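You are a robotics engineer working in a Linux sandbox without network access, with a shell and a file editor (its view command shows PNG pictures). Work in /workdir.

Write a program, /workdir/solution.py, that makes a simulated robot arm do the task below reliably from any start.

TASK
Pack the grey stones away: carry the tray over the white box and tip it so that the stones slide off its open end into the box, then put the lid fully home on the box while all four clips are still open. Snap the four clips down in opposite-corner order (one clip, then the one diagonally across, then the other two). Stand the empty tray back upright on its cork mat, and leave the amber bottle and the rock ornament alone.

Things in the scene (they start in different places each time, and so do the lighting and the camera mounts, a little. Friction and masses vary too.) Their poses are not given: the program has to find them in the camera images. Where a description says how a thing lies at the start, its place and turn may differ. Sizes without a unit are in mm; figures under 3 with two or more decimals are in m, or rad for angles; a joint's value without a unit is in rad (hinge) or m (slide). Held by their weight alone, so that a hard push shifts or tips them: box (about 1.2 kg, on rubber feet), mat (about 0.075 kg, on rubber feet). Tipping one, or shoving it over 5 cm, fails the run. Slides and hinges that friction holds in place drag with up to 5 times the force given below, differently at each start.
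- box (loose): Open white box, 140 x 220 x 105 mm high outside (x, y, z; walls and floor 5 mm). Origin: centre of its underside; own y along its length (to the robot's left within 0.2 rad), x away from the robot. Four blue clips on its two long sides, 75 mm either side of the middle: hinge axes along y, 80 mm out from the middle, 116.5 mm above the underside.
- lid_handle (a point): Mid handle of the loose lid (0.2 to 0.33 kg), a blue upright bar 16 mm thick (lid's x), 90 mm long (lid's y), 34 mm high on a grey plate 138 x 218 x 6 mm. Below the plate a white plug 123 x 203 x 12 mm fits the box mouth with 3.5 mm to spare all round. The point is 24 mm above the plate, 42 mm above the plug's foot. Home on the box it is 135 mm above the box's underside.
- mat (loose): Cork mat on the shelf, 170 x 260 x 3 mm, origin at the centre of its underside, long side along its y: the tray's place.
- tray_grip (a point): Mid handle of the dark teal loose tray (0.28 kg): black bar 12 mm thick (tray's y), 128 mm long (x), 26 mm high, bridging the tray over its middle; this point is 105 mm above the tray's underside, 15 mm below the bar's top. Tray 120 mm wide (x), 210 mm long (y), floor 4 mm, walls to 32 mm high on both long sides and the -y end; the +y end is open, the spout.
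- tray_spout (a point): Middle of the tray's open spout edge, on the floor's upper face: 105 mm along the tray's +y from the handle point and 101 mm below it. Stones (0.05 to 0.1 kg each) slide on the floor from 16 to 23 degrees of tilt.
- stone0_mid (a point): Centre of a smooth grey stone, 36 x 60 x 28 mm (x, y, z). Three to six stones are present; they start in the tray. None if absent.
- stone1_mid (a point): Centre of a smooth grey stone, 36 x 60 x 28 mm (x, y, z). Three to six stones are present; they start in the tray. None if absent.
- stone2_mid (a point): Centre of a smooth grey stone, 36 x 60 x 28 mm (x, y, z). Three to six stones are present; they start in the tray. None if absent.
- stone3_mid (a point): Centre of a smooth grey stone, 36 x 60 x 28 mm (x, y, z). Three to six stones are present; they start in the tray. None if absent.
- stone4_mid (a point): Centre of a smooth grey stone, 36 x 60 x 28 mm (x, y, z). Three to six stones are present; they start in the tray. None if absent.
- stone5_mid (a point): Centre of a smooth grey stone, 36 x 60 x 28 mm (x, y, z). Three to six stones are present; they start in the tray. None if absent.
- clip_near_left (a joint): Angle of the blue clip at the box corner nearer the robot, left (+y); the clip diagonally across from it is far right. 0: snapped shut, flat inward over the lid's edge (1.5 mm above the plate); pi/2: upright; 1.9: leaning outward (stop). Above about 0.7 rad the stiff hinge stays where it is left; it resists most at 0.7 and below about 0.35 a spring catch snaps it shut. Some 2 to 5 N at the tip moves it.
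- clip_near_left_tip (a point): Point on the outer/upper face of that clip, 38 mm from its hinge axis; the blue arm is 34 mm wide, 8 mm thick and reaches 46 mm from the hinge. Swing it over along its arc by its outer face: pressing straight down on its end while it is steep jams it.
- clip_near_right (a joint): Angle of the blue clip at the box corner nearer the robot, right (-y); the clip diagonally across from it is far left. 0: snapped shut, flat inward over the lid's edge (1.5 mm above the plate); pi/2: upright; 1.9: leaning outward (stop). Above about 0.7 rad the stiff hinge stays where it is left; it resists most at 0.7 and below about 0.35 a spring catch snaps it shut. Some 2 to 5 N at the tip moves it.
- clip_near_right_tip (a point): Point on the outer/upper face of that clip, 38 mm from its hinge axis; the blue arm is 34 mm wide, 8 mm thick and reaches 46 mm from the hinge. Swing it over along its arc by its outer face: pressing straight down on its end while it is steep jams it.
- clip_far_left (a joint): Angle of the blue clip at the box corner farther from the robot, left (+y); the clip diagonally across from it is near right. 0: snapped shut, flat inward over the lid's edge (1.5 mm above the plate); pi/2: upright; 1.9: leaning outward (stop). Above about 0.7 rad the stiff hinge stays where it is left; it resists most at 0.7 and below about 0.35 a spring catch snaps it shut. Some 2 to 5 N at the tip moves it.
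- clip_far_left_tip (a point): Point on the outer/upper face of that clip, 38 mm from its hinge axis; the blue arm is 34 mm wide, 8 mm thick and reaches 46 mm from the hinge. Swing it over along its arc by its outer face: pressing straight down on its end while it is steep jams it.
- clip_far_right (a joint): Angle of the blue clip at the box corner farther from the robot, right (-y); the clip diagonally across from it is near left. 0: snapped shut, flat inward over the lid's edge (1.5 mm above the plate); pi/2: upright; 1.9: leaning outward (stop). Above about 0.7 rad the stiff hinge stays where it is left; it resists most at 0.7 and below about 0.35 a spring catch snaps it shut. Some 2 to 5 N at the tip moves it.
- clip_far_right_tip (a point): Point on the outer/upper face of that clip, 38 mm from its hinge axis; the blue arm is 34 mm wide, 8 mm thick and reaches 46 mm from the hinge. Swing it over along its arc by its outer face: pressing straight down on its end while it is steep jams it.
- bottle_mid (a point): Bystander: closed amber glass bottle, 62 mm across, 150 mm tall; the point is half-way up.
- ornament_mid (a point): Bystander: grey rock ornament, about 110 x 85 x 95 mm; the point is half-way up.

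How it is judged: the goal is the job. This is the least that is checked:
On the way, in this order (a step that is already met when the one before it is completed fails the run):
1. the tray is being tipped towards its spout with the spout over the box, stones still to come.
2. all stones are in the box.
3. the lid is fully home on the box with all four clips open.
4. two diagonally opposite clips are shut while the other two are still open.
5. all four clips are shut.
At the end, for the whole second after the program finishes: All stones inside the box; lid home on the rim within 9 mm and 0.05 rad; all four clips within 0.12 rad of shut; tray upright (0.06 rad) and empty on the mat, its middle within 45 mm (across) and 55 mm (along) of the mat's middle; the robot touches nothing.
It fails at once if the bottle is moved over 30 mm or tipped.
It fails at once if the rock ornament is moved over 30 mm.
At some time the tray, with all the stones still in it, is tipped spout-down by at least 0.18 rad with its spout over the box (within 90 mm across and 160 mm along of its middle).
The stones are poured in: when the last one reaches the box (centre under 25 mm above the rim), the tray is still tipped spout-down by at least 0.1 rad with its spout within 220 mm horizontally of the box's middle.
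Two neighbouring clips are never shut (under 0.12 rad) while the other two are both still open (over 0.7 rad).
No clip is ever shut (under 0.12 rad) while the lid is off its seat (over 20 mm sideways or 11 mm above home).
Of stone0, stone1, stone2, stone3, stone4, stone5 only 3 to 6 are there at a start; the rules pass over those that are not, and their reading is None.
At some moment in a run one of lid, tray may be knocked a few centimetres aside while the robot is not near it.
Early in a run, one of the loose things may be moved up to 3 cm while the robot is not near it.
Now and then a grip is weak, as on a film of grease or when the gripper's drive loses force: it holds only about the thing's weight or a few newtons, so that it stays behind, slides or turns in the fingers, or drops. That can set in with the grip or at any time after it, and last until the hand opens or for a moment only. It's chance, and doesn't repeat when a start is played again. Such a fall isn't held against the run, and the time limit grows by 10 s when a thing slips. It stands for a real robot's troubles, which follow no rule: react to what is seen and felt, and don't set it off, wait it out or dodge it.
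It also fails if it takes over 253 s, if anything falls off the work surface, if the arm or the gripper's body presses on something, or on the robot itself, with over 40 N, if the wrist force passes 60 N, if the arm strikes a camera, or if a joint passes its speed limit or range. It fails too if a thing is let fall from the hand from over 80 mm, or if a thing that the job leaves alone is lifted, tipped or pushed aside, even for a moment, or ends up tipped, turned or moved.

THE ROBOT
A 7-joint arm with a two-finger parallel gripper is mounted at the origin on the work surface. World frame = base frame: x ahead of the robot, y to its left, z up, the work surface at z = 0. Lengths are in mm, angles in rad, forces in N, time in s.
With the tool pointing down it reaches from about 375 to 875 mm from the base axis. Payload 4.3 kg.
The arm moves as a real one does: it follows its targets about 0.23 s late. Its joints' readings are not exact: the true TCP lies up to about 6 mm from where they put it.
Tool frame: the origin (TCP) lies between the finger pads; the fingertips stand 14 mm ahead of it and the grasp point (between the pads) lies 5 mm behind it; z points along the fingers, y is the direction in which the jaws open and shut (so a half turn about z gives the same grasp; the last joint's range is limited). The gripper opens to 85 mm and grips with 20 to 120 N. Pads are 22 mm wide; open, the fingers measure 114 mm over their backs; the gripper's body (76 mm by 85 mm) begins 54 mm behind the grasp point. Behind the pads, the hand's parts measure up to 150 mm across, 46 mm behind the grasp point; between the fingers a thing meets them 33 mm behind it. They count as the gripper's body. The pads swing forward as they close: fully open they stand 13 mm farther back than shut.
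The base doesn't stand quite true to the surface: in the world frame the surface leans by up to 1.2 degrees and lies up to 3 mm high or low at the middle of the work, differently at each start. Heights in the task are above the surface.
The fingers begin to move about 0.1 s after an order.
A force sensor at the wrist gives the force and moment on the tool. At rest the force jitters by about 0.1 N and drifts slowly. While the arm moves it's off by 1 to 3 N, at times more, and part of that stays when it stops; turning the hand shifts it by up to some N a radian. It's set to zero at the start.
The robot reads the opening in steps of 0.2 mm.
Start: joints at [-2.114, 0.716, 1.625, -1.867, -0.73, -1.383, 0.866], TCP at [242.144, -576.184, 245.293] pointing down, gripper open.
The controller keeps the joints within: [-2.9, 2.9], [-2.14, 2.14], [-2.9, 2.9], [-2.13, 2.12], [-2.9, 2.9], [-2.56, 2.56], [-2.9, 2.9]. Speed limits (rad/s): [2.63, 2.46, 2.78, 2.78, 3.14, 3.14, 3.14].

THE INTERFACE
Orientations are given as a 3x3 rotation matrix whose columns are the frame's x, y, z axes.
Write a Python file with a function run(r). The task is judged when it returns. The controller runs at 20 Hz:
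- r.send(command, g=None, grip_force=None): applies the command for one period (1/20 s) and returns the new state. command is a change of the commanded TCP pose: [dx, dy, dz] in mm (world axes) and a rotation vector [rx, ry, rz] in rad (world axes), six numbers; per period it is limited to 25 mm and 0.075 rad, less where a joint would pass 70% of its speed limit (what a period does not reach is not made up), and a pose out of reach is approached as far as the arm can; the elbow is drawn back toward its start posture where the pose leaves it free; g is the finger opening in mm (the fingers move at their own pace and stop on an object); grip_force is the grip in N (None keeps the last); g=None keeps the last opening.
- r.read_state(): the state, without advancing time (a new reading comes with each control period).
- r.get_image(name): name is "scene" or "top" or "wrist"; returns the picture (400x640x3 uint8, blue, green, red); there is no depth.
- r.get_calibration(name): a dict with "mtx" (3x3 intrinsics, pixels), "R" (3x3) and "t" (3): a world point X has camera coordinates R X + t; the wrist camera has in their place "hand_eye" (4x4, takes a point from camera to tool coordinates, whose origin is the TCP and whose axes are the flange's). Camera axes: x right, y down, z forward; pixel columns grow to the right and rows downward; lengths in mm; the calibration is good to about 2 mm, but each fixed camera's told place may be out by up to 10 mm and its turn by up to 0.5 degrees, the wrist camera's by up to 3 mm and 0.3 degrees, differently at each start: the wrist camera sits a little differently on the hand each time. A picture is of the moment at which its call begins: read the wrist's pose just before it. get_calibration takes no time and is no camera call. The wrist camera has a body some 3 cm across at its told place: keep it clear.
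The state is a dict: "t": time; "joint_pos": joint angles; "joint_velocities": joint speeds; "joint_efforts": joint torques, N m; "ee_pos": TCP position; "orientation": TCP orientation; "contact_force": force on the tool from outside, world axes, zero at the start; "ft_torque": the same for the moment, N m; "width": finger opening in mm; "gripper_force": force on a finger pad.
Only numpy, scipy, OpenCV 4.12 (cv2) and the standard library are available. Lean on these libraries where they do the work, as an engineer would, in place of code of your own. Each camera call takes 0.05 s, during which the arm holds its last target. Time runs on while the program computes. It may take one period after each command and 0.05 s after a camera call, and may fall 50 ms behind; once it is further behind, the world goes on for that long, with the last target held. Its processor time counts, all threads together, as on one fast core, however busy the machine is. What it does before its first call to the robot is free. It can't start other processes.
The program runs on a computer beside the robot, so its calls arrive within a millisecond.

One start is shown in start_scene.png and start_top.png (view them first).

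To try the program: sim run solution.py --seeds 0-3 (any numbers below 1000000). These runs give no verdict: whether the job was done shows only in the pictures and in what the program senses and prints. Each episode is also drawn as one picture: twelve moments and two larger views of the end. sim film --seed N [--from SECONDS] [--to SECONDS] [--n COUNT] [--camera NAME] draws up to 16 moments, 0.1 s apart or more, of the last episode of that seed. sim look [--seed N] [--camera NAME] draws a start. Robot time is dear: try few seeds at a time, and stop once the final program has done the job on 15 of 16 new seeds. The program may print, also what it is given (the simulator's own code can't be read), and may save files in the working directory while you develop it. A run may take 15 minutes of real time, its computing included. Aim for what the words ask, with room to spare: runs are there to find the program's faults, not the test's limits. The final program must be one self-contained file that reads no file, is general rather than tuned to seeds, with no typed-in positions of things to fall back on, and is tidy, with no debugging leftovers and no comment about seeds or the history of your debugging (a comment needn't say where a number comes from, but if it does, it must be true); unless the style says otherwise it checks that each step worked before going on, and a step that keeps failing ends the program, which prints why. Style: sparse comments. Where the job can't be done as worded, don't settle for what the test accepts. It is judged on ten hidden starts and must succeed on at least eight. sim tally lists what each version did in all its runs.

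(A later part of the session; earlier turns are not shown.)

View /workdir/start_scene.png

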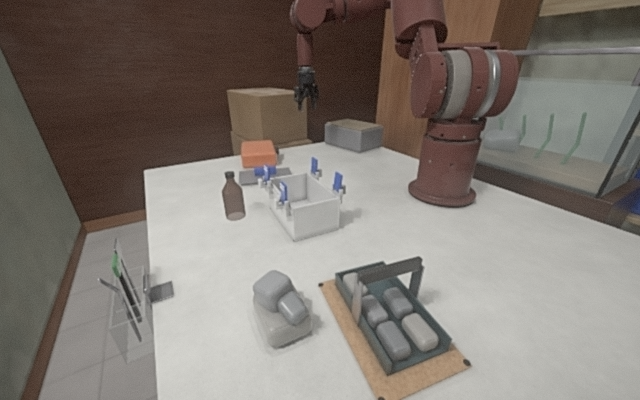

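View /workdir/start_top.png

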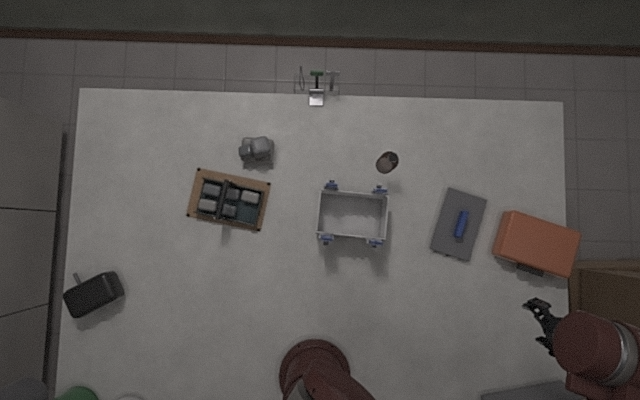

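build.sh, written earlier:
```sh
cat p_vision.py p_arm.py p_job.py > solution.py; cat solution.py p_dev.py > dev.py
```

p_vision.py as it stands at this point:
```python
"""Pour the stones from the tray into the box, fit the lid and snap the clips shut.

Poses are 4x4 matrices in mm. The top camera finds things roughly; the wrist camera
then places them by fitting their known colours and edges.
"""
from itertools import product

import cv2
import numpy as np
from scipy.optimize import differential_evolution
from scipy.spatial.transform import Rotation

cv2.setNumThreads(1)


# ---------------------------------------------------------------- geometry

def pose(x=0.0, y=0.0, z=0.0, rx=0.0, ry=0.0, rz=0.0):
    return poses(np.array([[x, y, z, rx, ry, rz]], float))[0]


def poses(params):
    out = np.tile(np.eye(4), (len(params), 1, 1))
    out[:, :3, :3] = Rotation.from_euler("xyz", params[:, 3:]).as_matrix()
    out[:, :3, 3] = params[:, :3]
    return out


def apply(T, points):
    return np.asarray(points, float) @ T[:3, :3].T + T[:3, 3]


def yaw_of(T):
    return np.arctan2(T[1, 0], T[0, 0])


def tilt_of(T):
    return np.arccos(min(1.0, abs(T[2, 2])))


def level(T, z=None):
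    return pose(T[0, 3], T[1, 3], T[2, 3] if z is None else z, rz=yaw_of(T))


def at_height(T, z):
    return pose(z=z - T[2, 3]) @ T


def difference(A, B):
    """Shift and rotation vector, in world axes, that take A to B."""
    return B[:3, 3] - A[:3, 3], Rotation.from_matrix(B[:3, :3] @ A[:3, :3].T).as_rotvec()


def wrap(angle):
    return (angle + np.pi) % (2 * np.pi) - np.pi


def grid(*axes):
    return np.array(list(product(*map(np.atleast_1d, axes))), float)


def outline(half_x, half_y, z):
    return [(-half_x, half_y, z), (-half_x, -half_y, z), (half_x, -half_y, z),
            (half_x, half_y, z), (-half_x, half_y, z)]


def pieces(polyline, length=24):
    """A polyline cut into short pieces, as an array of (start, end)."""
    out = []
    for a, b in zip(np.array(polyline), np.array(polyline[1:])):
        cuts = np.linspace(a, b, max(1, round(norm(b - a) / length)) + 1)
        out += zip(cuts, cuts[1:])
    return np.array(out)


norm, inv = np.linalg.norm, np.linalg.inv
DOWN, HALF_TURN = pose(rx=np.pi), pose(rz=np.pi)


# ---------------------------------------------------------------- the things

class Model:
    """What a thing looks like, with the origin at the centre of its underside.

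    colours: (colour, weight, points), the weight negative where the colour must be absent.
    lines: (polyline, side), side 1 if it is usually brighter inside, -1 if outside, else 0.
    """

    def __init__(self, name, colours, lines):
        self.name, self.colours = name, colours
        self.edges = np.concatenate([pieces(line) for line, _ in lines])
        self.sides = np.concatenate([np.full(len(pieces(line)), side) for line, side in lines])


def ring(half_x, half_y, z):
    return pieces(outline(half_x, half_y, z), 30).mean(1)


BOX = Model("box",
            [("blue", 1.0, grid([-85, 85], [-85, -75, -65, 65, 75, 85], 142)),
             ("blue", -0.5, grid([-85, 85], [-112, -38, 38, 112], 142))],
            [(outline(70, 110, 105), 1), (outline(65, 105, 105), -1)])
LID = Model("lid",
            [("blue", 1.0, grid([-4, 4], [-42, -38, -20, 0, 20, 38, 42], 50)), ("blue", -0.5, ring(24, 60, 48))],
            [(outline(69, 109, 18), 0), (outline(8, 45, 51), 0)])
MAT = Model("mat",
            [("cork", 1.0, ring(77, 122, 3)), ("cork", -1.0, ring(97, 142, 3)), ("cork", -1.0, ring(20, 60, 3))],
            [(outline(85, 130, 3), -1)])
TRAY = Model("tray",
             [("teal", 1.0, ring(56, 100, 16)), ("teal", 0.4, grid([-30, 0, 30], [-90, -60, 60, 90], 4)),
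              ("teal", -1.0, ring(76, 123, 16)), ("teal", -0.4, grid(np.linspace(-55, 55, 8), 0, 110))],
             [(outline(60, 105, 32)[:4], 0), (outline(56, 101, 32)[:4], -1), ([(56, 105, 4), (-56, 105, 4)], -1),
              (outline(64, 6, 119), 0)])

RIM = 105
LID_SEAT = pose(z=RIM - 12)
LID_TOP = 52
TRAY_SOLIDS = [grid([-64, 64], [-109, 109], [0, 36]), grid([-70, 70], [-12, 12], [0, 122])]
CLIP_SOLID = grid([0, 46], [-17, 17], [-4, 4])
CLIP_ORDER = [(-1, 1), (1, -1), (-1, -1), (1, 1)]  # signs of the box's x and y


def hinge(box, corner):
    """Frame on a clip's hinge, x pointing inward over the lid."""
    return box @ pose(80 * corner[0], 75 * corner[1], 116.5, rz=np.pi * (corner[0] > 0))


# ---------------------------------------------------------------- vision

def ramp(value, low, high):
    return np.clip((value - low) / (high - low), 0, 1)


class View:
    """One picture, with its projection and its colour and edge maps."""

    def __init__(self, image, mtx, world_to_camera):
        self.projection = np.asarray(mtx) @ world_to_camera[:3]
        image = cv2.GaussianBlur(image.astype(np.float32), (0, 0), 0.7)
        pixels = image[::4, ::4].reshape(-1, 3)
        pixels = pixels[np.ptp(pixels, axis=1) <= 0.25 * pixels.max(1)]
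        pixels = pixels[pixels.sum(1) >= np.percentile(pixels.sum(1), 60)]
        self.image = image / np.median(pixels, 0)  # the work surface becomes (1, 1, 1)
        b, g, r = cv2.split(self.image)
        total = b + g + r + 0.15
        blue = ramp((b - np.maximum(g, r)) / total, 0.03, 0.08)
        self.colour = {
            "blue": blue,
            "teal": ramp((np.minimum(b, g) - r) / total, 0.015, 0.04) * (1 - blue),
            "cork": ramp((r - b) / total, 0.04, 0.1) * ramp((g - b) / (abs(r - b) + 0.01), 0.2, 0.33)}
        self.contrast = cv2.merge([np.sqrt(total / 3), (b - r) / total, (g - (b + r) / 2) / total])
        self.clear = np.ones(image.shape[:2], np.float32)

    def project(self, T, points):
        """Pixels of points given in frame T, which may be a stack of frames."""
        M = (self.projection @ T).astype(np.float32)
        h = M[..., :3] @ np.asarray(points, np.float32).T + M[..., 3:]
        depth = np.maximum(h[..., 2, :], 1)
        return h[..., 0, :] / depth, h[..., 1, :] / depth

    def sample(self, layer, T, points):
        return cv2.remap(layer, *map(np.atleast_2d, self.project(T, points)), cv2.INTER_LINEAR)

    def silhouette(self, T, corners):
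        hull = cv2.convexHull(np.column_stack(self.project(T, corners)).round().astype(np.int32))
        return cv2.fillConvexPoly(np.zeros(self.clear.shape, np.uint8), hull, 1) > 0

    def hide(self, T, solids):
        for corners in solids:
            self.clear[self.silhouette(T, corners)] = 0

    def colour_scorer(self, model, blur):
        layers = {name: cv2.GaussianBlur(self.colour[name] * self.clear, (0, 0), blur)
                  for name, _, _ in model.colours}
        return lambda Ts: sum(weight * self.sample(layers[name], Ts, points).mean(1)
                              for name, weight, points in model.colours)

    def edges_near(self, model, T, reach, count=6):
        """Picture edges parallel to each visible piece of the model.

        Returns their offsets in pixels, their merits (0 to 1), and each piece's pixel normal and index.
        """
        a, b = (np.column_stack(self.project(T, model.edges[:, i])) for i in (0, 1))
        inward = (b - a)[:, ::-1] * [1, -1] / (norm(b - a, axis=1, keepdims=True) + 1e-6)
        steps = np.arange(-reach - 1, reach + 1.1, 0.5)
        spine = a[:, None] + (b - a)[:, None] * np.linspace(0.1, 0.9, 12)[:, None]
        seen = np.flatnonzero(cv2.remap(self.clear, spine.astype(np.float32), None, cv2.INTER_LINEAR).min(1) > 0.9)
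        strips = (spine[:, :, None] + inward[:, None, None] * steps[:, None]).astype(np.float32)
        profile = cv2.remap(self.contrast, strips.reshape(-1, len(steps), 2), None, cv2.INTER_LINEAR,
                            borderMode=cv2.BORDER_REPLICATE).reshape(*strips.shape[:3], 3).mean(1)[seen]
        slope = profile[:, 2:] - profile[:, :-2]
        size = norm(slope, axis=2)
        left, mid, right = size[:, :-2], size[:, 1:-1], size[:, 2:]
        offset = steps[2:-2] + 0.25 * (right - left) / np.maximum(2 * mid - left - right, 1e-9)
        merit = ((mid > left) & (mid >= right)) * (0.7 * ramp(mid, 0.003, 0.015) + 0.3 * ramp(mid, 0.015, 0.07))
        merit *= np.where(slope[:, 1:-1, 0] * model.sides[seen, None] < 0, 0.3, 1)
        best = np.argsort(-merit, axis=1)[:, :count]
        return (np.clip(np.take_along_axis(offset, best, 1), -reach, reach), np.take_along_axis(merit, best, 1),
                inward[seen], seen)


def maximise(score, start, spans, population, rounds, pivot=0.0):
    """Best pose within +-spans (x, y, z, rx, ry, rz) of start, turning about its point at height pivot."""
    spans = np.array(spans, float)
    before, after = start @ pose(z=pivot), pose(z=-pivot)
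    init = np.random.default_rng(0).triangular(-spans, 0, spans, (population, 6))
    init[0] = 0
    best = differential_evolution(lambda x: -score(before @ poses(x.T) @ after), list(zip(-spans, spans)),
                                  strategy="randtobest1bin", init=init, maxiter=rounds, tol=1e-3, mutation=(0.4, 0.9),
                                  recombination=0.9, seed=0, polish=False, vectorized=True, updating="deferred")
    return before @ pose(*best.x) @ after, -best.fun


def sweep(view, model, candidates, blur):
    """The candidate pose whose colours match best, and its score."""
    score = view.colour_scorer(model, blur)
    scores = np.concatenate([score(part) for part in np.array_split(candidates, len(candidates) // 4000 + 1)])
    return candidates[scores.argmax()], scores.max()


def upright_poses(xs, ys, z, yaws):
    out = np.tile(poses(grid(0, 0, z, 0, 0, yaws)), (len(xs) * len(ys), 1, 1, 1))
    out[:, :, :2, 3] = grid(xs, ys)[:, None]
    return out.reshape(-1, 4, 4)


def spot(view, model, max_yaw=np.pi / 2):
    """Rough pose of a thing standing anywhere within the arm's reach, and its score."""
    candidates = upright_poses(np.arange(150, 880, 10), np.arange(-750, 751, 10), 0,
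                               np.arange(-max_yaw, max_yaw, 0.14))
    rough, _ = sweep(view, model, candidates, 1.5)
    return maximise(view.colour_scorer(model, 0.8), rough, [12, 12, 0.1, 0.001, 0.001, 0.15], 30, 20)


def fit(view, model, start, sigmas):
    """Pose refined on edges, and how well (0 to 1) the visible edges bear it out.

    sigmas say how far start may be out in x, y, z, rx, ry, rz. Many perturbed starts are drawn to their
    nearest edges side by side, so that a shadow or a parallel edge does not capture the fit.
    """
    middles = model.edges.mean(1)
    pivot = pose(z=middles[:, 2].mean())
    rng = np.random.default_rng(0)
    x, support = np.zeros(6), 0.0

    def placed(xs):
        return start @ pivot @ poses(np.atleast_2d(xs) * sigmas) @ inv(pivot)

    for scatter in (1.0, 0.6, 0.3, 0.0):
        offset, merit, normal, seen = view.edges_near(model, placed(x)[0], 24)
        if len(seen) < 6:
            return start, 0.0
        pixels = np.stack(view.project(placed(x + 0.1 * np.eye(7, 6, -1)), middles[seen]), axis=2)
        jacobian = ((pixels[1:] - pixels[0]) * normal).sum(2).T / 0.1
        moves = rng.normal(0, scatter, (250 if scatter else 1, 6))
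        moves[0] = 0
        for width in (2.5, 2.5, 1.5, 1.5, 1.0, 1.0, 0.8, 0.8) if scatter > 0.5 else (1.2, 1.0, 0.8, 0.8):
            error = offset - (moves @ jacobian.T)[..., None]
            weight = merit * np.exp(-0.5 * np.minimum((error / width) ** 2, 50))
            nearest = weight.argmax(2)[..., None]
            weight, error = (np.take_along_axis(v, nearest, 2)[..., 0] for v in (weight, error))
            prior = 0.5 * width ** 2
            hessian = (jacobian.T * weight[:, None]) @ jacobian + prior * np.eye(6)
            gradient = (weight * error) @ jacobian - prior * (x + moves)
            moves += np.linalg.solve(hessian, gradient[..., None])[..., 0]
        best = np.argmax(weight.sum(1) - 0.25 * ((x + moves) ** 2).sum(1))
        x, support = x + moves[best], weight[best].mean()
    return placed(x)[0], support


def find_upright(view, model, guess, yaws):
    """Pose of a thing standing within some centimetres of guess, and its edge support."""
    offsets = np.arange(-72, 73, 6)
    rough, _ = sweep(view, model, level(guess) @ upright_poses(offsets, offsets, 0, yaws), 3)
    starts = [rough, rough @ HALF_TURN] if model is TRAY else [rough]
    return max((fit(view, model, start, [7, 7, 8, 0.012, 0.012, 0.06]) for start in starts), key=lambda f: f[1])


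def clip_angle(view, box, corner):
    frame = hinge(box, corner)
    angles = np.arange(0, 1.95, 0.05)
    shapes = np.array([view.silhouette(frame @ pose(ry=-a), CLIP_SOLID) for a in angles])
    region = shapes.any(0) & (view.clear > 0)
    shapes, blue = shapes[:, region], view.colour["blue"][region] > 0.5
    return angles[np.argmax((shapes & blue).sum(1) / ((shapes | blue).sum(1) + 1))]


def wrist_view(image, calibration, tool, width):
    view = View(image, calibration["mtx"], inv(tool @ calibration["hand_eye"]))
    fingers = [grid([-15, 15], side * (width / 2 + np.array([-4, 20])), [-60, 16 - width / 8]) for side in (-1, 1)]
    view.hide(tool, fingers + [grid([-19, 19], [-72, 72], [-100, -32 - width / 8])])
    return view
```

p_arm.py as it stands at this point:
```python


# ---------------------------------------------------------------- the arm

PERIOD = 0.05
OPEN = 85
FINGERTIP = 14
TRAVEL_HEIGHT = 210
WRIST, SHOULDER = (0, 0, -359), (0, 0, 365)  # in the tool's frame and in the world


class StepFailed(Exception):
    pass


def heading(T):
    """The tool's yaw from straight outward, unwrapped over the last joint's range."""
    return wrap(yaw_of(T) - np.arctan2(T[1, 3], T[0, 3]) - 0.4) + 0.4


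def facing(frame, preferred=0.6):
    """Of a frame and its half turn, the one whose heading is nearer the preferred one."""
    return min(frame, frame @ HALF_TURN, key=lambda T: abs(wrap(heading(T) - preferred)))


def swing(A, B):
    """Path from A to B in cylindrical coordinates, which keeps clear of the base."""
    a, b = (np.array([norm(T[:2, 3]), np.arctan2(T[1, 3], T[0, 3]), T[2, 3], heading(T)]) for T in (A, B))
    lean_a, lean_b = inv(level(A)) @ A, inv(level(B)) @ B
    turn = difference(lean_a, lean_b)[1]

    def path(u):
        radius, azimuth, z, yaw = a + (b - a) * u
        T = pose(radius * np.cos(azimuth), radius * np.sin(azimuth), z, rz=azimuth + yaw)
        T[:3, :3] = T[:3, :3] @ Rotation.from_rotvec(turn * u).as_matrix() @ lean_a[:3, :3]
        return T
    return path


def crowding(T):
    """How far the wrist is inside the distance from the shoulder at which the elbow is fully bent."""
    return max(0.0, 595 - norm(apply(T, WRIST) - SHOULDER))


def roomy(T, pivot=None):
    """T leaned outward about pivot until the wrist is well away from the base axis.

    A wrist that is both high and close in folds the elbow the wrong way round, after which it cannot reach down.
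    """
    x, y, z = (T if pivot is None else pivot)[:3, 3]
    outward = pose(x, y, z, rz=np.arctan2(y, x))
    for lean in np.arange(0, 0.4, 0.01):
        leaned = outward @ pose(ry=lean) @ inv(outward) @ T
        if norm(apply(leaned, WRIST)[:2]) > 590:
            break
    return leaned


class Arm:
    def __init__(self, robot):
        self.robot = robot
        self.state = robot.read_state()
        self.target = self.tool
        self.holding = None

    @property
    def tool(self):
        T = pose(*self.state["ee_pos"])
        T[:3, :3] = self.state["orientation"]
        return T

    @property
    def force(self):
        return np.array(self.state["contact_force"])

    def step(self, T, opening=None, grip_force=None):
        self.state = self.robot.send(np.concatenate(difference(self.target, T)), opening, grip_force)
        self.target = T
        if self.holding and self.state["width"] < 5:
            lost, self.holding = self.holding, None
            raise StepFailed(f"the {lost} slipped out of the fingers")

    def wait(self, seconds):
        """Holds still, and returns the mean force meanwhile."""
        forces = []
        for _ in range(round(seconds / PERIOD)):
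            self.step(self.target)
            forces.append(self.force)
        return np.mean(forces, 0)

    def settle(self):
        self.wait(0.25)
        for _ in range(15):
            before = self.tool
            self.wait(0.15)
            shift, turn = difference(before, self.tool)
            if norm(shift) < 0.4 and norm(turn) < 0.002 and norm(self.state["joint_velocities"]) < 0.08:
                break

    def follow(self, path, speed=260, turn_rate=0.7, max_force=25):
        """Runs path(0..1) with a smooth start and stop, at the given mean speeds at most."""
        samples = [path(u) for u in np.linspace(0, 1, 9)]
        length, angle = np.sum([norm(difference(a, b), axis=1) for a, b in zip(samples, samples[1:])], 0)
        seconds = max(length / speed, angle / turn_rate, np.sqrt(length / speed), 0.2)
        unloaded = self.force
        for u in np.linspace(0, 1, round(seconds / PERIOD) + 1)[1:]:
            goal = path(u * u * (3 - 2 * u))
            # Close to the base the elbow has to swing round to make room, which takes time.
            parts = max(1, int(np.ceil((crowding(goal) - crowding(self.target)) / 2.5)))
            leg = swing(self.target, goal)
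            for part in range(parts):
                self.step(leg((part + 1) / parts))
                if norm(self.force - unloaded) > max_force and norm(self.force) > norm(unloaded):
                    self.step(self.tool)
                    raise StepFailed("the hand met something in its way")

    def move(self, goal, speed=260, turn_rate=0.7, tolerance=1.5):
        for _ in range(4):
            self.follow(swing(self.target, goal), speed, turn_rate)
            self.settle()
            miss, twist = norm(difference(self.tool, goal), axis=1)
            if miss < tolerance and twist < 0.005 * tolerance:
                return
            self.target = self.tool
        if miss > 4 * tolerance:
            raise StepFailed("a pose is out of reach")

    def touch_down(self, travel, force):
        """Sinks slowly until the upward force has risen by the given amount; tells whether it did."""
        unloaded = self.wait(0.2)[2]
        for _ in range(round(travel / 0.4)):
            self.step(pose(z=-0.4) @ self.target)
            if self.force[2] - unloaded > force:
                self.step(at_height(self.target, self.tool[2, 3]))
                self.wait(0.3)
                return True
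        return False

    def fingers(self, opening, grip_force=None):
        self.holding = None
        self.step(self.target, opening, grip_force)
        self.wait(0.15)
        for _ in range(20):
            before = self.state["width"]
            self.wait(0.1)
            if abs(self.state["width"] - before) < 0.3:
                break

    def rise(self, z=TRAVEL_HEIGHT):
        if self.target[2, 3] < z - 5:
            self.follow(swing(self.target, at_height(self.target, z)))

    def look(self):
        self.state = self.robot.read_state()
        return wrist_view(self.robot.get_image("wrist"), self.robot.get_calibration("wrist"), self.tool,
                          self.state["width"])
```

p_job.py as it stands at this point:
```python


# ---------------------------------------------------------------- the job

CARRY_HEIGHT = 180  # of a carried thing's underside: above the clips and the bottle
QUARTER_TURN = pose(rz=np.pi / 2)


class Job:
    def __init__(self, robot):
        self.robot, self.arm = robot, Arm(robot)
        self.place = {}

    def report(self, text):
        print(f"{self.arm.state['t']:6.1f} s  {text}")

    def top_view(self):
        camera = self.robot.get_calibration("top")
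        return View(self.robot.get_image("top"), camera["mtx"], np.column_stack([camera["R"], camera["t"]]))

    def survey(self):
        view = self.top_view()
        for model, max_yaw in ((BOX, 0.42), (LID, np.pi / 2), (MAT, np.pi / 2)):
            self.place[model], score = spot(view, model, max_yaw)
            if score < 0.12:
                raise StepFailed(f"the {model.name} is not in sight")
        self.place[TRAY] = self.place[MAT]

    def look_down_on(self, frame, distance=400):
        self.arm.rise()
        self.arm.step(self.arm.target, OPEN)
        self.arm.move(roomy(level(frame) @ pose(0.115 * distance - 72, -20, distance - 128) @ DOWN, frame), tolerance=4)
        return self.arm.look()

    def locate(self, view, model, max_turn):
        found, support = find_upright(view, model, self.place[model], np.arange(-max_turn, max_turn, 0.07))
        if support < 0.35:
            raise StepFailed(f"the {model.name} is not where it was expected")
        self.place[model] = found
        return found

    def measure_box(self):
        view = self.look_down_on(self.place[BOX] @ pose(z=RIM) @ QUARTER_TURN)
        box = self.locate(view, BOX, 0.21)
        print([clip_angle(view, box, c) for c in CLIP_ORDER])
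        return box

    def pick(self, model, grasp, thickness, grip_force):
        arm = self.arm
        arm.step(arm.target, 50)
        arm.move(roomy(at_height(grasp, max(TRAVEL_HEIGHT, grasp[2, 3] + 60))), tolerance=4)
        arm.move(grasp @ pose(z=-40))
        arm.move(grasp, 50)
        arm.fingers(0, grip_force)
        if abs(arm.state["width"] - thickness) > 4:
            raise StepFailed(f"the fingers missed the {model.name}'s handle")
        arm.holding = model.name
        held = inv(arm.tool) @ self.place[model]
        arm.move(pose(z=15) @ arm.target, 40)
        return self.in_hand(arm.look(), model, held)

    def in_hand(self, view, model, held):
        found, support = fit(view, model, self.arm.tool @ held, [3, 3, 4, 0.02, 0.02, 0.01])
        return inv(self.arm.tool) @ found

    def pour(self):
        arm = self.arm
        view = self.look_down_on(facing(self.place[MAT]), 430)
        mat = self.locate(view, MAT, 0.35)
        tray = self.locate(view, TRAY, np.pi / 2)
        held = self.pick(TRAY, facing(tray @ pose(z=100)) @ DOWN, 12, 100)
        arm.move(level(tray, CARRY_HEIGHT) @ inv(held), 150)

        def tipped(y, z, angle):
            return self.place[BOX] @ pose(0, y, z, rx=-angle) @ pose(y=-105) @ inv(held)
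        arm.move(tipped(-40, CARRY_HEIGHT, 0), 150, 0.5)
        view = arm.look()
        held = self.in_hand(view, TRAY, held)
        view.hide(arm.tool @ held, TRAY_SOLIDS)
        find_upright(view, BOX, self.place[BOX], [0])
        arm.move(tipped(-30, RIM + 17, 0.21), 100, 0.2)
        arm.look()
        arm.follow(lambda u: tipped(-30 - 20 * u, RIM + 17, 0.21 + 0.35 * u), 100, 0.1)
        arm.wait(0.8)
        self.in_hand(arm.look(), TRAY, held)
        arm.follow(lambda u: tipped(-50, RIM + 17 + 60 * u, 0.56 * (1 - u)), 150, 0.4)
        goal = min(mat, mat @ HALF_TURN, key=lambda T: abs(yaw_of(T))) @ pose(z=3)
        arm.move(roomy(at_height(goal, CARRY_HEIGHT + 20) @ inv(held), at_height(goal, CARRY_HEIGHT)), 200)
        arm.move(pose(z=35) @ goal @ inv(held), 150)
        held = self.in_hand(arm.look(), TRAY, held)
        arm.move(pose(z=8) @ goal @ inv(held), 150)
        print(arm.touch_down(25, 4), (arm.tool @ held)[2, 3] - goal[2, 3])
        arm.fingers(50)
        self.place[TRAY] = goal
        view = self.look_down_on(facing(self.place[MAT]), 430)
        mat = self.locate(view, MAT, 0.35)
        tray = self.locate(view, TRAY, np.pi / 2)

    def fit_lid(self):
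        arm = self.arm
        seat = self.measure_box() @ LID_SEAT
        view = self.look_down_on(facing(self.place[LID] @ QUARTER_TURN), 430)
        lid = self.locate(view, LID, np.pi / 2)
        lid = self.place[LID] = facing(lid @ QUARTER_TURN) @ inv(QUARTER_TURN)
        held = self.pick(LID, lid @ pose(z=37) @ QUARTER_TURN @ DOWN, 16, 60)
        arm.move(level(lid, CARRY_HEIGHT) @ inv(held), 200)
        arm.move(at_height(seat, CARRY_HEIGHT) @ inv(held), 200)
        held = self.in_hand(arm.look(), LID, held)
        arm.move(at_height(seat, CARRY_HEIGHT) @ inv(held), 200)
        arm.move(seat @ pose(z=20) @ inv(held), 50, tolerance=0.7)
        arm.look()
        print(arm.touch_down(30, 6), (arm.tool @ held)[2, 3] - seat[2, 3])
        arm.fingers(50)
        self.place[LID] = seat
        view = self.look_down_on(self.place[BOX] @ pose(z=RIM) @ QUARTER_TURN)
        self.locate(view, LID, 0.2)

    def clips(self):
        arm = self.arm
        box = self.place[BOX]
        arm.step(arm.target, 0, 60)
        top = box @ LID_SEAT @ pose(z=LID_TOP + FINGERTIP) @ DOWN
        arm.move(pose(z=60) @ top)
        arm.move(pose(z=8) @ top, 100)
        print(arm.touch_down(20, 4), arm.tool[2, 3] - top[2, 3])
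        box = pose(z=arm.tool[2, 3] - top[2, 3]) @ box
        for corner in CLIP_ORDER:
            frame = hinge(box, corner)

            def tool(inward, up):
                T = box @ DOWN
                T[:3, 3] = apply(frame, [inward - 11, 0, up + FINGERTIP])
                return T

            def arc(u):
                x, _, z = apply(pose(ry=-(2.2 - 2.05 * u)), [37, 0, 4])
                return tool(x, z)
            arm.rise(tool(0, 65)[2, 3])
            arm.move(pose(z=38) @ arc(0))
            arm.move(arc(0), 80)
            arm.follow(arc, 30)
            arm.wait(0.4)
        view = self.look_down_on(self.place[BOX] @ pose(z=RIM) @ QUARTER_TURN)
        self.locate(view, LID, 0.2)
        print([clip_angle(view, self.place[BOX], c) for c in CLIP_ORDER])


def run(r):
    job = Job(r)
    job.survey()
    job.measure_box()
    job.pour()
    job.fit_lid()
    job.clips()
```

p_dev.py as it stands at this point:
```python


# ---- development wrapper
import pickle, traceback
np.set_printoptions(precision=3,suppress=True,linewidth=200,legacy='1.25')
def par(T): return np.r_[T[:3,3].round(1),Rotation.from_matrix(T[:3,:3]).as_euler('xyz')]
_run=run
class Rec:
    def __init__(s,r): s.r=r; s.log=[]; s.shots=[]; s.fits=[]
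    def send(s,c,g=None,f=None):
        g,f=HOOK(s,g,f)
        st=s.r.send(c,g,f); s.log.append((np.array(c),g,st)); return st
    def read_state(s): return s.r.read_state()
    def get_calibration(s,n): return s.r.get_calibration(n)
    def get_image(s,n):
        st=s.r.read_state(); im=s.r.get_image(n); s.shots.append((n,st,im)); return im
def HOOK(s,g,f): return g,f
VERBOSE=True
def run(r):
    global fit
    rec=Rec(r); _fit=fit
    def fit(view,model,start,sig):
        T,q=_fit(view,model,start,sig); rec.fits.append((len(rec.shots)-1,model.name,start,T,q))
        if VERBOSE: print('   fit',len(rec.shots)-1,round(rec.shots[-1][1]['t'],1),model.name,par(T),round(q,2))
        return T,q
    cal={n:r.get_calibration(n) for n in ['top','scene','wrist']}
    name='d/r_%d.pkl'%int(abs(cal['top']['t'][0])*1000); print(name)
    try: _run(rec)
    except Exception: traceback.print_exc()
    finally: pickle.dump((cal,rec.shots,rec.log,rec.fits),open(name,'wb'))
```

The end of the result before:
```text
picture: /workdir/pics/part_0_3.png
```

```bash
cd /workdir; python3 - <<'E'
s=open('p_vision.py').read()
s=s.replace('''    lines: (polyline, side), side 1 if it is usually brighter inside, -1 if outside, else 0.
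    """

    def __init__(self, name, colours, lines):
        self.name, self.colours = name, colours
        self.edges = np.concatenate([pieces(line) for line, _ in lines])
        self.sides = np.concatenate([np.full(len(pieces(line)), side) for line, side in lines])
''','''    lines: (anticlockwise polyline, side), side 1 if it is usually brighter inside, -1 if outside, else 0.
    low_lines: polylines at the foot of upright faces, which show only from outside.
    """

    def __init__(self, name, colours, lines, low_lines=()):
        self.name, self.colours = name, colours
        rows = [(piece, side, False) for line, side in lines for piece in pieces(line)]
        rows += [(piece, 0, True) for line in low_lines for piece in pieces(line)]
        self.edges, self.sides, self.low = map(np.array, zip(*rows))
''')
s=s.replace("max(1, round(norm(b - a) / length)) + 1","max(2, round(norm(b - a) / length)) + 1")
s=s.replace("[(outline(69, 109, 18), 0), (outline(8, 45, 51), 0)])","[(outline(69, 109, 18), 0), (outline(8, 45, 51), 0)], [outline(8, 45, 20)])")
s=s.replace('''        seen = np.flatnonzero(cv2.remap(self.clear, spine.astype(np.float32), None, cv2.INTER_LINEAR).min(1) > 0.9)
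''','''        clear = cv2.remap(self.clear, spine.astype(np.float32), None, cv2.INTER_LINEAR).min(1) > 0.9
        start, end = model.edges.transpose(1, 0, 2)
        outside = np.cross(end - start, apply(inv(T), self.eye) - start)[:, 2] < 0
        seen = np.flatnonzero(clear & (outside | ~model.low))
''')
s=s.replace('''        image = cv2.GaussianBlur(image.astype''','''        self.eye = -world_to_camera[:3, :3].T @ world_to_camera[:3, 3]
        image = cv2.GaussianBlur(image.astype''')
a=s.index('def find_upright');b=s.index('def clip_angle')
s=s[:a]+'''def best_fit(view, model, starts, sigmas):
    """The fit that edges and colours together bear out best, with both scores."""
    colours = view.colour_scorer(model, 1.5)
    fits = [fit(view, model, start, sigmas) for start in starts]
    return max(((T, support, colours(T[None])[0]) for T, support in fits), key=lambda f: f[1] + 0.5 * f[2])


def find_near(view, model, guess, max_turn, reach=96):
    """A thing that has at most slid and turned from guess."""
    offsets = np.arange(-reach, reach + 1, 6)
    rough, _ = sweep(view, model, guess @ upright_poses(offsets, offsets, 0, np.arange(-max_turn, max_turn, 0.07)), 3)
    starts = [rough, rough @ HALF_TURN] if model is TRAY and max_turn > 1.5 else [rough]
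    return best_fit(view, model, starts + [guess], [7, 7, 8, 0.012, 0.012, 0.06])


def stones_in_tray(view, tray):
    """Whether the tray's floor shows a patch that is not teal and, unlike a reflection, is sharply outlined."""
    floor = view.silhouette(tray, grid([-54, 54], [-99, 103], 4)) & (view.clear > 0)
    for solid in TRAY_HANDLE_SOLIDS:
        floor &= ~view.silhouette(tray, solid)
    size = round(12 * view.focal / norm(view.eye - tray[:3, 3]))
    patches = cv2.morphologyEx((floor & (view.colour["teal"] < 0.5)).astype(np.uint8), cv2.MORPH_OPEN,
                               np.ones((size, size)))
    sharp = cv2.morphologyEx(view.contrast[..., 0], cv2.MORPH_GRADIENT, np.ones((3, 3))) > 0.08
    return (sharp & floor & (cv2.dilate(patches, np.ones((5, 5))) > 0)).sum() / size


'''+s[b:]
s=s.replace("        self.eye =","        self.focal = mtx[0][0]\n        self.eye =")
s=s.replace("TRAY_SOLIDS = [grid([-64, 64], [-109, 109], [0, 36]), grid([-70, 70], [-12, 12], [0, 122])]",
'''TRAY_SOLID = grid([-64, 64], [-109, 109], [0, 36])
TRAY_HANDLE_SOLIDS = [grid([-68, 68], [-9, 9], [92, 122]), grid([-68, -54], [-16, 16], [0, 122]),
                      grid([54, 68], [-16, 16], [0, 122])]''')
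open('p_vision.py','w').write(s)

s=open('p_arm.py').read()
a=s.index('    def settle');b=s.index('    def fingers')
s=s[:a]+'''    def settle(self, calm):
        self.wait(0.2)
        for _ in range(12):
            before = self.tool
            self.wait(0.15)
            shift, turn = norm(difference(before, self.tool), axis=1)
            if shift < calm and turn < 0.005 * calm:
                break

    def follow(self, path, speed=260, turn_rate=0.7, max_force=15):
        """Runs path(0..1) with a smooth start and stop, at the given mean speeds at most."""
        samples = [path(u) for u in np.linspace(0, 1, 9)]
        length, angle = np.sum([norm(difference(a, b), axis=1) for a, b in zip(samples, samples[1:])], 0)
        seconds = max(length / speed, angle / turn_rate, np.sqrt(length / speed), 0.2)
        limit = norm(self.force) + max_force
        for u in np.linspace(0, 1, round(seconds / PERIOD) + 1)[1:]:
            goal = path(u * u * (3 - 2 * u))
            # Close to the base the elbow has to swing round to make room, which takes time.
            parts = max(1, int(np.ceil((crowding(goal) - crowding(self.target)) / 3)))
            leg = swing(self.target, goal)
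            for part in range(parts):
                self.step(leg((part + 1) / parts))
                if norm(self.force) > limit:
                    self.step(pose(*(3 * self.force / norm(self.force))) @ self.tool)
                    raise StepFailed("the hand met something in its way")

    def move(self, goal, speed=260, turn_rate=0.7, tolerance=2.0):
        for _ in range(4):
            self.follow(swing(self.target, goal), speed, turn_rate)
            self.settle(tolerance / 4)
            miss, twist = norm(difference(self.tool, goal), axis=1)
            if miss < tolerance and twist < 0.005 * tolerance:
                return
            self.settle(0.2)
            self.target = self.tool
        if miss > 4 * tolerance:
            raise StepFailed("a pose is out of reach")

    def touch_down(self, travel):
        """Creeps down until the load rests on something; returns the wrench of that contact, or None."""
        unloaded = self.wait(0.2)
        for _ in range(round(travel / CREEP)):
            self.step(pose(z=-CREEP) @ self.target)
            contact = self.wrench - unloaded
            if contact[2] > 4:
                self.step(at_height(self.target, self.tool[2, 3] + 0.4))
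                self.wait(0.25)
                return contact
        return None

'''+s[b:]
s=s.replace('''    def step(self''','''    @property
    def wrench(self):
        return np.concatenate([self.force, 1000 * np.array(self.state["ft_torque"])])

    def step(self''')
s=s.replace('''mean force meanwhile."""
        forces = []''','''mean wrench meanwhile."""
        readings = []''').replace("forces.append(self.force)","readings.append(self.wrench)").replace("np.mean(forces, 0)","np.mean(readings, 0)")
s=s.replace("FINGERTIP = 14\n","FINGERTIP = 14\nCREEP = 0.13  # per period: the arm is stiff and stops late\n")
s=s.replace('''    def look(self):
        self.state = self.robot.read_state()
''','''    def look(self):
        self.wait(PERIOD)
''')
open('p_arm.py','w').write(s)
E
cat > p_job.py <<'E'


# ---------------------------------------------------------------- the job

CARRY_HEIGHT = 180  # of a carried thing's underside: above the clips and the bottle
QUARTER_TURN = pose(rz=np.pi / 2)
SENSOR_ABOVE_PLUG = 200


class Job:
    def __init__(self, robot):
        self.robot, self.arm = robot, Arm(robot)
        self.place = {}
        self.poured = False

    def report(self, text):
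        print(f"{self.arm.state['t']:6.1f} s  {text}")

    def achieve(self, goal, step, tries=6):
        """Repeats a step until it reports that its goal is met."""
        reason = "the check afterwards kept failing"
        for _ in range(tries):
            try:
                if step():
                    return self.report(f"done: {goal}")
            except StepFailed as failure:
                reason = str(failure)
                self.report(reason)
                self.arm.wait(0.5)
        raise StepFailed(f"could not {goal}: {reason}")

    # ---- seeing

    def survey(self):
        camera = self.robot.get_calibration("top")
        view = View(self.robot.get_image("top"), camera["mtx"], np.column_stack([camera["R"], camera["t"]]))
        for model, max_yaw in ((BOX, 0.42), (LID, np.pi / 2), (MAT, np.pi / 2)):
            self.place[model], score = spot(view, model, max_yaw)
            if score < 0.12:
                raise StepFailed(f"the {model.name} is not in sight")
        self.place[TRAY] = self.place[MAT]
        self.locate(self.look_at_box(), BOX, 0.35)
        return True

    def look_down_on(self, frame, distance=430):
        self.arm.rise()
        self.arm.step(self.arm.target, OPEN)
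        over = level(frame) @ pose(0.115 * distance - 72, -20, distance - 128) @ DOWN
        self.arm.move(roomy(over, frame), tolerance=4)
        return self.arm.look()

    def look_at_box(self):
        return self.look_down_on(self.place[BOX] @ pose(z=RIM) @ QUARTER_TURN, 400)

    def locate(self, view, model, max_turn, reach=96):
        found, support, colour = find_near(view, model, self.place[model], max_turn, reach)
        if support < 0.3:
            raise StepFailed(f"the {model.name} is not where it was expected")
        self.place[model] = found
        return found

    def in_hand(self, view, model, held):
        """Pose of the held thing in the tool's frame."""
        found, support = fit(view, model, self.arm.tool @ held, [2, 2, 3, 0.02, 0.02, 0.01])
        return inv(self.arm.tool) @ found

    # ---- grasping

    def pick(self, model, handle, thickness, grip_force):
        """Grips a thing with the tool at pose handle in its frame and lifts it a little."""
        arm = self.arm
        arm.step(arm.target, 45)
        grasp = self.place[model] @ handle
        arm.follow(swing(arm.target, roomy(at_height(grasp, max(TRAVEL_HEIGHT, grasp[2, 3] + 60)))))
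        for _ in range(3):
            arm.move(grasp @ pose(z=-55), tolerance=3)
            before, grasp = grasp, self.locate(arm.look(), model, 0.7) @ handle
            if norm(difference(before, grasp)[0]) < 6:
                break
        arm.move(grasp, 55)
        arm.fingers(0, 20)
        if abs(arm.state["width"] - thickness) > 4:
            arm.fingers(45)
            raise StepFailed(f"the fingers missed the {model.name}'s handle")
        held = inv(arm.tool) @ self.place[model]
        arm.holding = model.name
        arm.step(pose(z=1) @ arm.target)
        arm.step(arm.target, 0, grip_force)
        arm.move(pose(z=14) @ arm.target, 40, tolerance=3)
        return self.in_hand(arm.look(), model, held)

    # ---- the tray

    def tray_step(self):
        view = self.look_down_on(facing(self.place[MAT]))
        mat = self.locate(view, MAT, 0.35, 42)
        tray = self.locate(view, TRAY, 0.7 if self.poured else np.pi / 2)
        print("stones", stones_in_tray(view, tray))
        loaded = not self.poured or stones_in_tray(view, tray) > 8
        across, along = abs(inv(mat) @ tray)[:2, 3]
        if not loaded and across < 22 and along < 25 and tilt_of(inv(mat) @ tray) < 0.05:
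            return True
        held = self.pick(TRAY, inv(tray) @ facing(tray) @ pose(z=100) @ DOWN, 12, 90)
        self.arm.follow(swing(self.arm.target, level(self.place[TRAY], CARRY_HEIGHT) @ inv(held)), 150)
        if loaded:
            held = self.pour(held)
        self.stand_tray(held)
        return False

    def pour(self, held):
        arm = self.arm

        def tipped(along, height, angle):
            """Tool pose that has the spout's edge at that place on the box's centre line."""
            return self.place[BOX] @ pose(0, along, height, rx=-angle) @ pose(y=-105) @ inv(held)

        arm.move(tipped(-40, CARRY_HEIGHT, 0), 170, 0.5, tolerance=4)
        view = arm.look()
        held = self.in_hand(view, TRAY, held)
        view.hide(arm.tool @ held, [TRAY_SOLID] + TRAY_HANDLE_SOLIDS)
        box, support = fit(view, BOX, self.place[BOX], [12, 12, 1, 0.003, 0.003, 0.03])
        low = RIM + 17
        arm.follow(swing(arm.target, tipped(-15, low, 0.21)), 100, 0.2)
        arm.follow(lambda u: tipped(-15 - 35 * u, low, 0.21 + 0.35 * u), turn_rate=0.11)
        arm.wait(0.5)
        print("stones", stones_in_tray(arm.look(), arm.tool @ held))
        self.poured = True
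        arm.follow(lambda u: tipped(-50, low + (CARRY_HEIGHT + 10 - low) * u, 0.56 * (1 - u)), 150, 0.4)
        return held

    def stand_tray(self, held):
        arm, mat = self.arm, self.place[MAT]
        goal = facing(mat @ pose(z=3) @ inv(held)) @ held
        above = at_height(goal, CARRY_HEIGHT + 20)
        arm.follow(swing(arm.target, roomy(above @ inv(held), above)), 220)
        arm.move(pose(z=25) @ goal @ inv(held), 150, tolerance=3)
        held = self.in_hand(arm.look(), TRAY, held)
        arm.move(pose(z=6) @ goal @ inv(held), 25)
        print(arm.touch_down(16), (arm.tool @ held)[2, 3] - goal[2, 3])
        self.place[TRAY] = arm.tool @ held
        arm.fingers(45)

    # ---- the lid

    def lid_is_home(self, view):
        seat = self.place[BOX] @ LID_SEAT
        offset = inv(seat) @ self.locate(view, LID, 0.35)
        print("lid offset", offset[:3, 3], tilt_of(offset))
        return max(abs(offset[:2, 3])) < 6.5 and offset[2, 3] < 4 and tilt_of(offset) < 0.03

    def lid_step(self):
        arm = self.arm
        if norm((self.place[LID] - self.place[BOX])[:2, 3]) > 120:
            self.locate(self.look_at_box(), BOX, 0.35)
        view = self.look_down_on(facing(self.place[LID] @ QUARTER_TURN))
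        self.place[LID] = facing(self.locate(view, LID, np.pi / 2) @ QUARTER_TURN) @ inv(QUARTER_TURN)
        held = self.pick(LID, pose(z=39) @ QUARTER_TURN @ DOWN, 16, 60)
        arm.follow(swing(arm.target, level(self.place[LID], CARRY_HEIGHT) @ inv(held)), 200)
        seat = self.place[BOX] @ LID_SEAT
        arm.move(at_height(seat, CARRY_HEIGHT) @ inv(held), 220, 0.8)
        held = self.in_hand(arm.look(), LID, held)
        for _ in range(5):
            arm.move(seat @ pose(z=18) @ inv(held), 45, tolerance=1)
            contact = arm.touch_down(24)
            height = (inv(seat) @ arm.tool @ held)[2, 3]
            print(contact, (inv(seat) @ arm.tool @ held)[:3, 3])
            if contact is None or height < 5:
                break
            # The plug stands on the rim: the moment tells on which side.
            fx, fy, fz, mx, my, _ = contact
            side = np.array([-my - SENSOR_ABOVE_PLUG * fx, mx - SENSOR_ABOVE_PLUG * fy]) / fz @ seat[:2, :2]
            seat = seat @ pose(*(-2.5 * np.clip(side / [61, 101], -1, 1)))
        self.place[LID] = arm.tool @ held
        arm.fingers(45)
        return self.lid_is_home(self.look_at_box())

    # ---- the clips

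    def shut_clip(self, corner):
        arm, box = self.arm, self.place[BOX]

        def arc(u):
            """The shut fingertips' inner edge rides on the clip's outer face."""
            edge = apply(pose(ry=-(2.2 - 2.02 * u)), [37, 0, 4])
            T = box @ DOWN
            T[:3, 3] = apply(hinge(box, corner), edge + [-11, 0, FINGERTIP])
            return T

        arm.rise(200)
        arm.step(arm.target, 0, 60)
        arm.move(at_height(arc(0), 200), tolerance=4)
        arm.move(arc(0), 80, tolerance=3)
        arm.follow(arc, 32)
        arm.wait(0.3)

    def clips_step(self, pair):
        for corner in pair:
            self.shut_clip(corner)
        view = self.look_at_box()
        angles = [clip_angle(view, self.place[BOX], corner) for corner in CLIP_ORDER]
        print(angles, self.lid_is_home(view))
        return True


def run(r):
    job = Job(r)
    try:
        job.achieve("find the things", job.survey)
        job.achieve("pour the stones and stand the tray on its mat", job.tray_step)
        job.achieve("put the lid home", job.lid_step)
        job.achieve("shut one diagonal pair of clips", lambda: job.clips_step(CLIP_ORDER[:2]))
        job.achieve("shut the other two clips", lambda: job.clips_step(CLIP_ORDER[2:]))
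        job.achieve("leave the empty tray on its mat", job.tray_step)
    except StepFailed as failure:
        job.report(f"stopped: {failure}")
E
python3 - <<'E'
s=open('/workdir/p_dev.py').read()
s=s.replace("        if VERBOSE: print(","        if VERBOSE and sig[0]!=7: print(")
s=s.replace("    cal={n:","""    global best_fit
    _bf=best_fit
    def best_fit(view,model,starts,sig):
        T,q,c=_bf(view,model,starts,sig); rec.fits.append((len(rec.shots)-1,model.name,starts[-1],T,q+10))
        if VERBOSE: print('   loc',len(rec.shots)-1,round(rec.shots[-1][1]['t'],1),model.name,par(T),round(q,2),round(c,2))
        return T,q,c
    cal={n:""")
open('/workdir/p_dev.py','w').write(s)
E
sh build.sh; sim run dev.py --seeds 5-7
```

```text
seed 5: ran (49.58 s, 1.93 s of it while the program computed)
  peaks (forces smoothed over 0.04 s; joint_speed as a share of its limit): {'wrist_N': 32.56, 'joint_speed': 0.44}
  printed:
    d/r_19444.pkl
       loc 1 4.9 box [ 566.    -224.      -5.1      0.001   -0.      -0.079] 0.21 0.37
       4.9 s  the box is not where it was expected
       loc 3 7.5 box [577.9   -81.8    -4.9     0.005  -0.003  -0.07 ] 0.76 1.0
       7.5 s  done: find the things
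       loc 4 11.0 mat [513.9   267.1    -0.6     0.006   0.007  -0.255] 0.85 0.82
       loc 4 11.0 tray [530.8   274.8     3.3     0.012   0.003  -0.278] 0.77 1.01
    stones 146.3
       loc 5 13.1 tray [531.1   275.8     5.      0.017   0.003  -0.278] 0.72 0.66
       fit 6 16.4 tray [530.6   275.4    20.2     0.016   0.004  -0.28 ] 0.69
       fit 7 21.0 tray [ 567.8   -226.3    174.3      0.001   -0.003   -0.068] 0.76
       fit 7 21.0 box [577.6   -81.8    -4.6     0.005  -0.002  -0.068] 0.63
    stones 16.88888888888889
       fit 9 31.8 tray [514.5   266.9    28.2     0.01    0.005  -0.257] 0.65
    [-1.334 -0.903  4.782 50.618 19.309 12.154] 3.4638634950122906
       loc 10 37.5 mat [514.6   266.9    -0.4     0.013   0.011  -0.257] 0.9 0.94
       loc 10 37.5 tray [514.4   265.7     4.2     0.013   0.017  -0.254] 0.75 1.08
    stones 6.5
      37.5 s  done: pour the stones and stand the tray on its mat
       loc 11 41.2 lid [ 657.    -163.2     13.      -0.006   -0.001    0.161] 0.24 0.53
      41.2 s  the lid is not where it was expected
       loc 12 42.5 lid [ 656.8   -161.4     16.       0.004   -0.003    0.139] 0.26 0.53
      42.5 s  the lid is not where it was expected
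       loc 13 43.8 lid [ 656.9   -161.5     15.4      0.      -0.008    0.137] 0.21 0.52
      43.8 s  the lid is not where it was expected
       loc 14 45.1 lid [ 656.7   -161.4     15.9     -0.003   -0.007    0.136] 0.23 0.52
      45.1 s  the lid is not where it was expected
       loc 15 46.4 lid [ 656.7   -161.4     15.8     -0.001   -0.007    0.139] 0.22 0.52
      46.4 s  the lid is not where it was expected
       loc 16 47.6 lid [ 656.6   -161.2     17.      -0.004   -0.006    0.139] 0.23 0.52
      47.6 s  the lid is not where it was expected
      48.3 s  stopped: could not put the lid home: the lid is not where it was expected
seed 6: ran (117.69 s, 1.74 s of it while the program computed)
  peaks (forces smoothed over 0.04 s; joint_speed as a share of its limit): {'wrist_N': 16.99, 'joint_speed': 0.45}
  printed:
    d/r_5057.pkl
       loc 1 5.0 box [606.4   -54.4     3.     -0.004   0.004  -0.032] 0.69 0.85
       5.0 s  done: find the things
       loc 2 8.3 mat [489.8   357.6     3.7     0.      0.01   -0.083] 0.9 0.77
       loc 2 8.3 tray [504.7   366.1     7.2    -0.005   0.011  -0.173] 0.68 0.76
    stones 376.0
       loc 3 10.8 tray [505.7   367.3     9.8    -0.012   0.013  -0.172] 0.74 0.54
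       fit 4 14.2 tray [506.4   367.1    26.4    -0.007   0.013  -0.17 ] 0.81
       fit 5 19.4 tray [ 602.4   -199.4    183.8     -0.005    0.005   -0.029] 0.79
       fit 5 19.4 box [603.6   -52.4     4.4    -0.004   0.006  -0.03 ] 0.63
    stones 0.0
       fit 7 30.3 tray [490.6   357.3    32.5    -0.011   0.007  -0.084] 0.76
    [   3.656    0.204    9.743 -103.508 -398.468  -20.798] 3.4871259732922084
       loc 8 36.0 mat [490.6   357.9     4.     -0.      0.012  -0.082] 0.95 0.95
       loc 8 36.0 tray [489.9   356.1     8.5    -0.006   0.013  -0.085] 0.65 1.17
    stones 0.0
      36.0 s  done: pour the stones and stand the tray on its mat
       loc 9 39.2 box [606.4   -54.3     3.3    -0.006   0.01   -0.033] 0.72 0.88
       loc 10 41.4 lid [ 399.    -243.3      2.      -0.009    0.018   -0.912] 0.67 0.99
       loc 11 45.4 lid [ 399.8   -242.1      7.3     -0.019   -0.003   -0.914] 0.67 0.71
       fit 12 48.7 lid [ 399.9   -246.1     15.5     -0.03    -0.014   -0.912] 0.43
      49.2 s  the lid slipped out of the fingers
       loc 13 52.4 box [604.3   -52.8     1.2    -0.006   0.011  -0.032] 0.63 0.88
       loc 14 54.9 lid [ 396.3   -241.      -0.5     -0.021    0.02    -0.909] 0.66 0.99
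       loc 15 58.8 lid [ 398.    -239.9      4.      -0.034    0.021   -0.911] 0.63 0.71
       fit 16 62.1 lid [ 399.5   -239.7     18.1     -0.022    0.024   -0.912] 0.78
       fit 17 65.4 lid [605.9   -52.1   179.6     0.003   0.005  -0.029] 0.75
    [ -0.521  -0.678   4.245  26.997 397.595  -7.768] [0.741 0.154 0.627]
       loc 18 78.3 lid [605.8   -53.     95.      0.007   0.002  -0.037] 0.71 0.99
    lid offset [ 0.524 -0.762  0.847] 0.015342038208501153
      78.3 s  done: put the lid home
       loc 19 95.7 lid [606.5   -53.7    95.4     0.006  -0.01   -0.037] 0.69 0.99
    lid offset [ 1.211 -1.373  1.242] 0.023759443038612504
    [0.0, 0.4, 1.4500000000000002, 1.6] True
      95.7 s  done: shut one diagonal pair of clips
       loc 20 112.8 lid [606.    -53.6    94.9     0.006  -0.011  -0.033] 0.68 0.99
    lid offset [ 0.777 -1.281  0.778] 0.025065238184740334
    [0.1, 0.35000000000000003, 0.25, 0.2] True
     112.8 s  done: shut the other two clips
       loc 21 116.2 mat [489.8   357.6     3.5    -0.001   0.013  -0.083] 0.95 0.95
       loc 21 116.2 tray [489.    355.8     7.7    -0.007   0.023  -0.085] 0.65 1.14
    stones 0.0
     116.2 s  done: leave the empty tray on its mat
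seed 7: stopped at 96.97 s: the force at the wrist passed 60 N (96.97 s, 1.52 s of it while the program computed)
  peaks (forces smoothed over 0.04 s; joint_speed as a share of its limit): {'wrist_N': 60.05, 'joint_speed': 0.26}
  printed:
    d/r_13961.pkl
       loc 1 4.7 box [568.8   -40.4     0.2     0.002  -0.002  -0.09 ] 0.69 0.92
       4.7 s  done: find the things
       loc 2 7.3 mat [ 416.5   -416.7     -9.       0.009   -0.005    0.214] 0.92 0.85
       loc 2 7.3 tray [ 415.4   -419.6     -6.7      0.012    0.006   -2.828] 0.71 0.85
    stones 381.6
       loc 3 9.2 tray [ 418.4   -421.9      1.5      0.039    0.01    -2.827] 0.72 0.66
       loc 4 10.4 tray [ 418.2   -421.5      2.2      0.038    0.011   -2.827] 0.71 0.65
       fit 5 13.9 tray [ 419.7   -425.3     16.1      0.07     0.009   -2.822] 0.74
       fit 6 20.9 tray [ 555.2   -185.2    179.7      0.004   -0.002   -0.09 ] 0.7
       fit 6 20.9 box [569.1   -40.5     1.5     0.002  -0.003  -0.092] 0.65
    stones 225.61111111111111
       fit 8 33.0 tray [ 419.4   -426.      20.6      0.063    0.002   -2.927] 0.7
    [  -0.403   -1.436    4.659 -199.906  108.78    -8.884] 6.795663830467916
       loc 9 38.0 mat [ 416.3   -415.9     -9.3      0.012   -0.006    0.214] 0.91 0.93
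       loc 9 38.0 tray [ 416.1   -420.4     -5.8      0.014    0.008   -2.927] 0.68 0.96
    stones 338.4
       loc 10 40.2 tray [ 418.7   -422.6      1.2      0.036    0.009   -2.926] 0.71 0.83
       loc 11 41.0 tray [ 418.4   -422.3      1.8      0.036    0.009   -2.927] 0.7 0.83
       fit 12 44.3 tray [ 420.2   -428.      14.7      0.074    0.008   -2.921] 0.7
       fit 13 51.5 tray [ 555.2   -185.3    179.5      0.01    -0.001   -0.09 ] 0.68
       fit 13 51.5 box [569.1   -40.5     1.5     0.002  -0.003  -0.092] 0.67
    stones 234.66666666666666
       fit 15 63.6 tray [ 420.5   -427.1     20.2      0.092    0.006   -2.926] 0.71
    [ -0.615  -0.31    5.927 -12.642 130.624  -1.514] 6.2594357972898536
       loc 16 68.6 mat [ 416.4   -416.      -9.2      0.015   -0.006    0.214] 0.91 0.93
       loc 16 68.6 tray [ 415.6   -421.5    -14.4      0.102   -0.004   -2.928] 0.57 0.78
    stones 308.7
       loc 17 71.2 tray [ 417.4   -419.7      0.       0.124   -0.003   -2.923] 0.64 0.7
       loc 18 72.4 tray [ 417.    -419.2      0.8      0.124   -0.006   -2.923] 0.6 0.7
       fit 19 75.8 tray [ 418.7   -422.5     15.1      0.152    0.005   -2.914] 0.78
       fit 20 83.0 tray [ 555.3   -184.     180.6     -0.014   -0.001   -0.092] 0.73
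       fit 20 83.0 box [569.    -40.4     1.1     0.002  -0.003  -0.093] 0.63
    stones 222.11111111111111
       fit 22 95.1 tray [ 421.    -426.2     20.2      0.016    0.03    -2.928] 0.73
seed 5 drawn, picture: /workdir/pics/film_9_5.png
seed 6 drawn, picture: /workdir/pics/film_9_6.png
seed 7 drawn, picture: /workdir/pics/film_9_7.png
3 run
```

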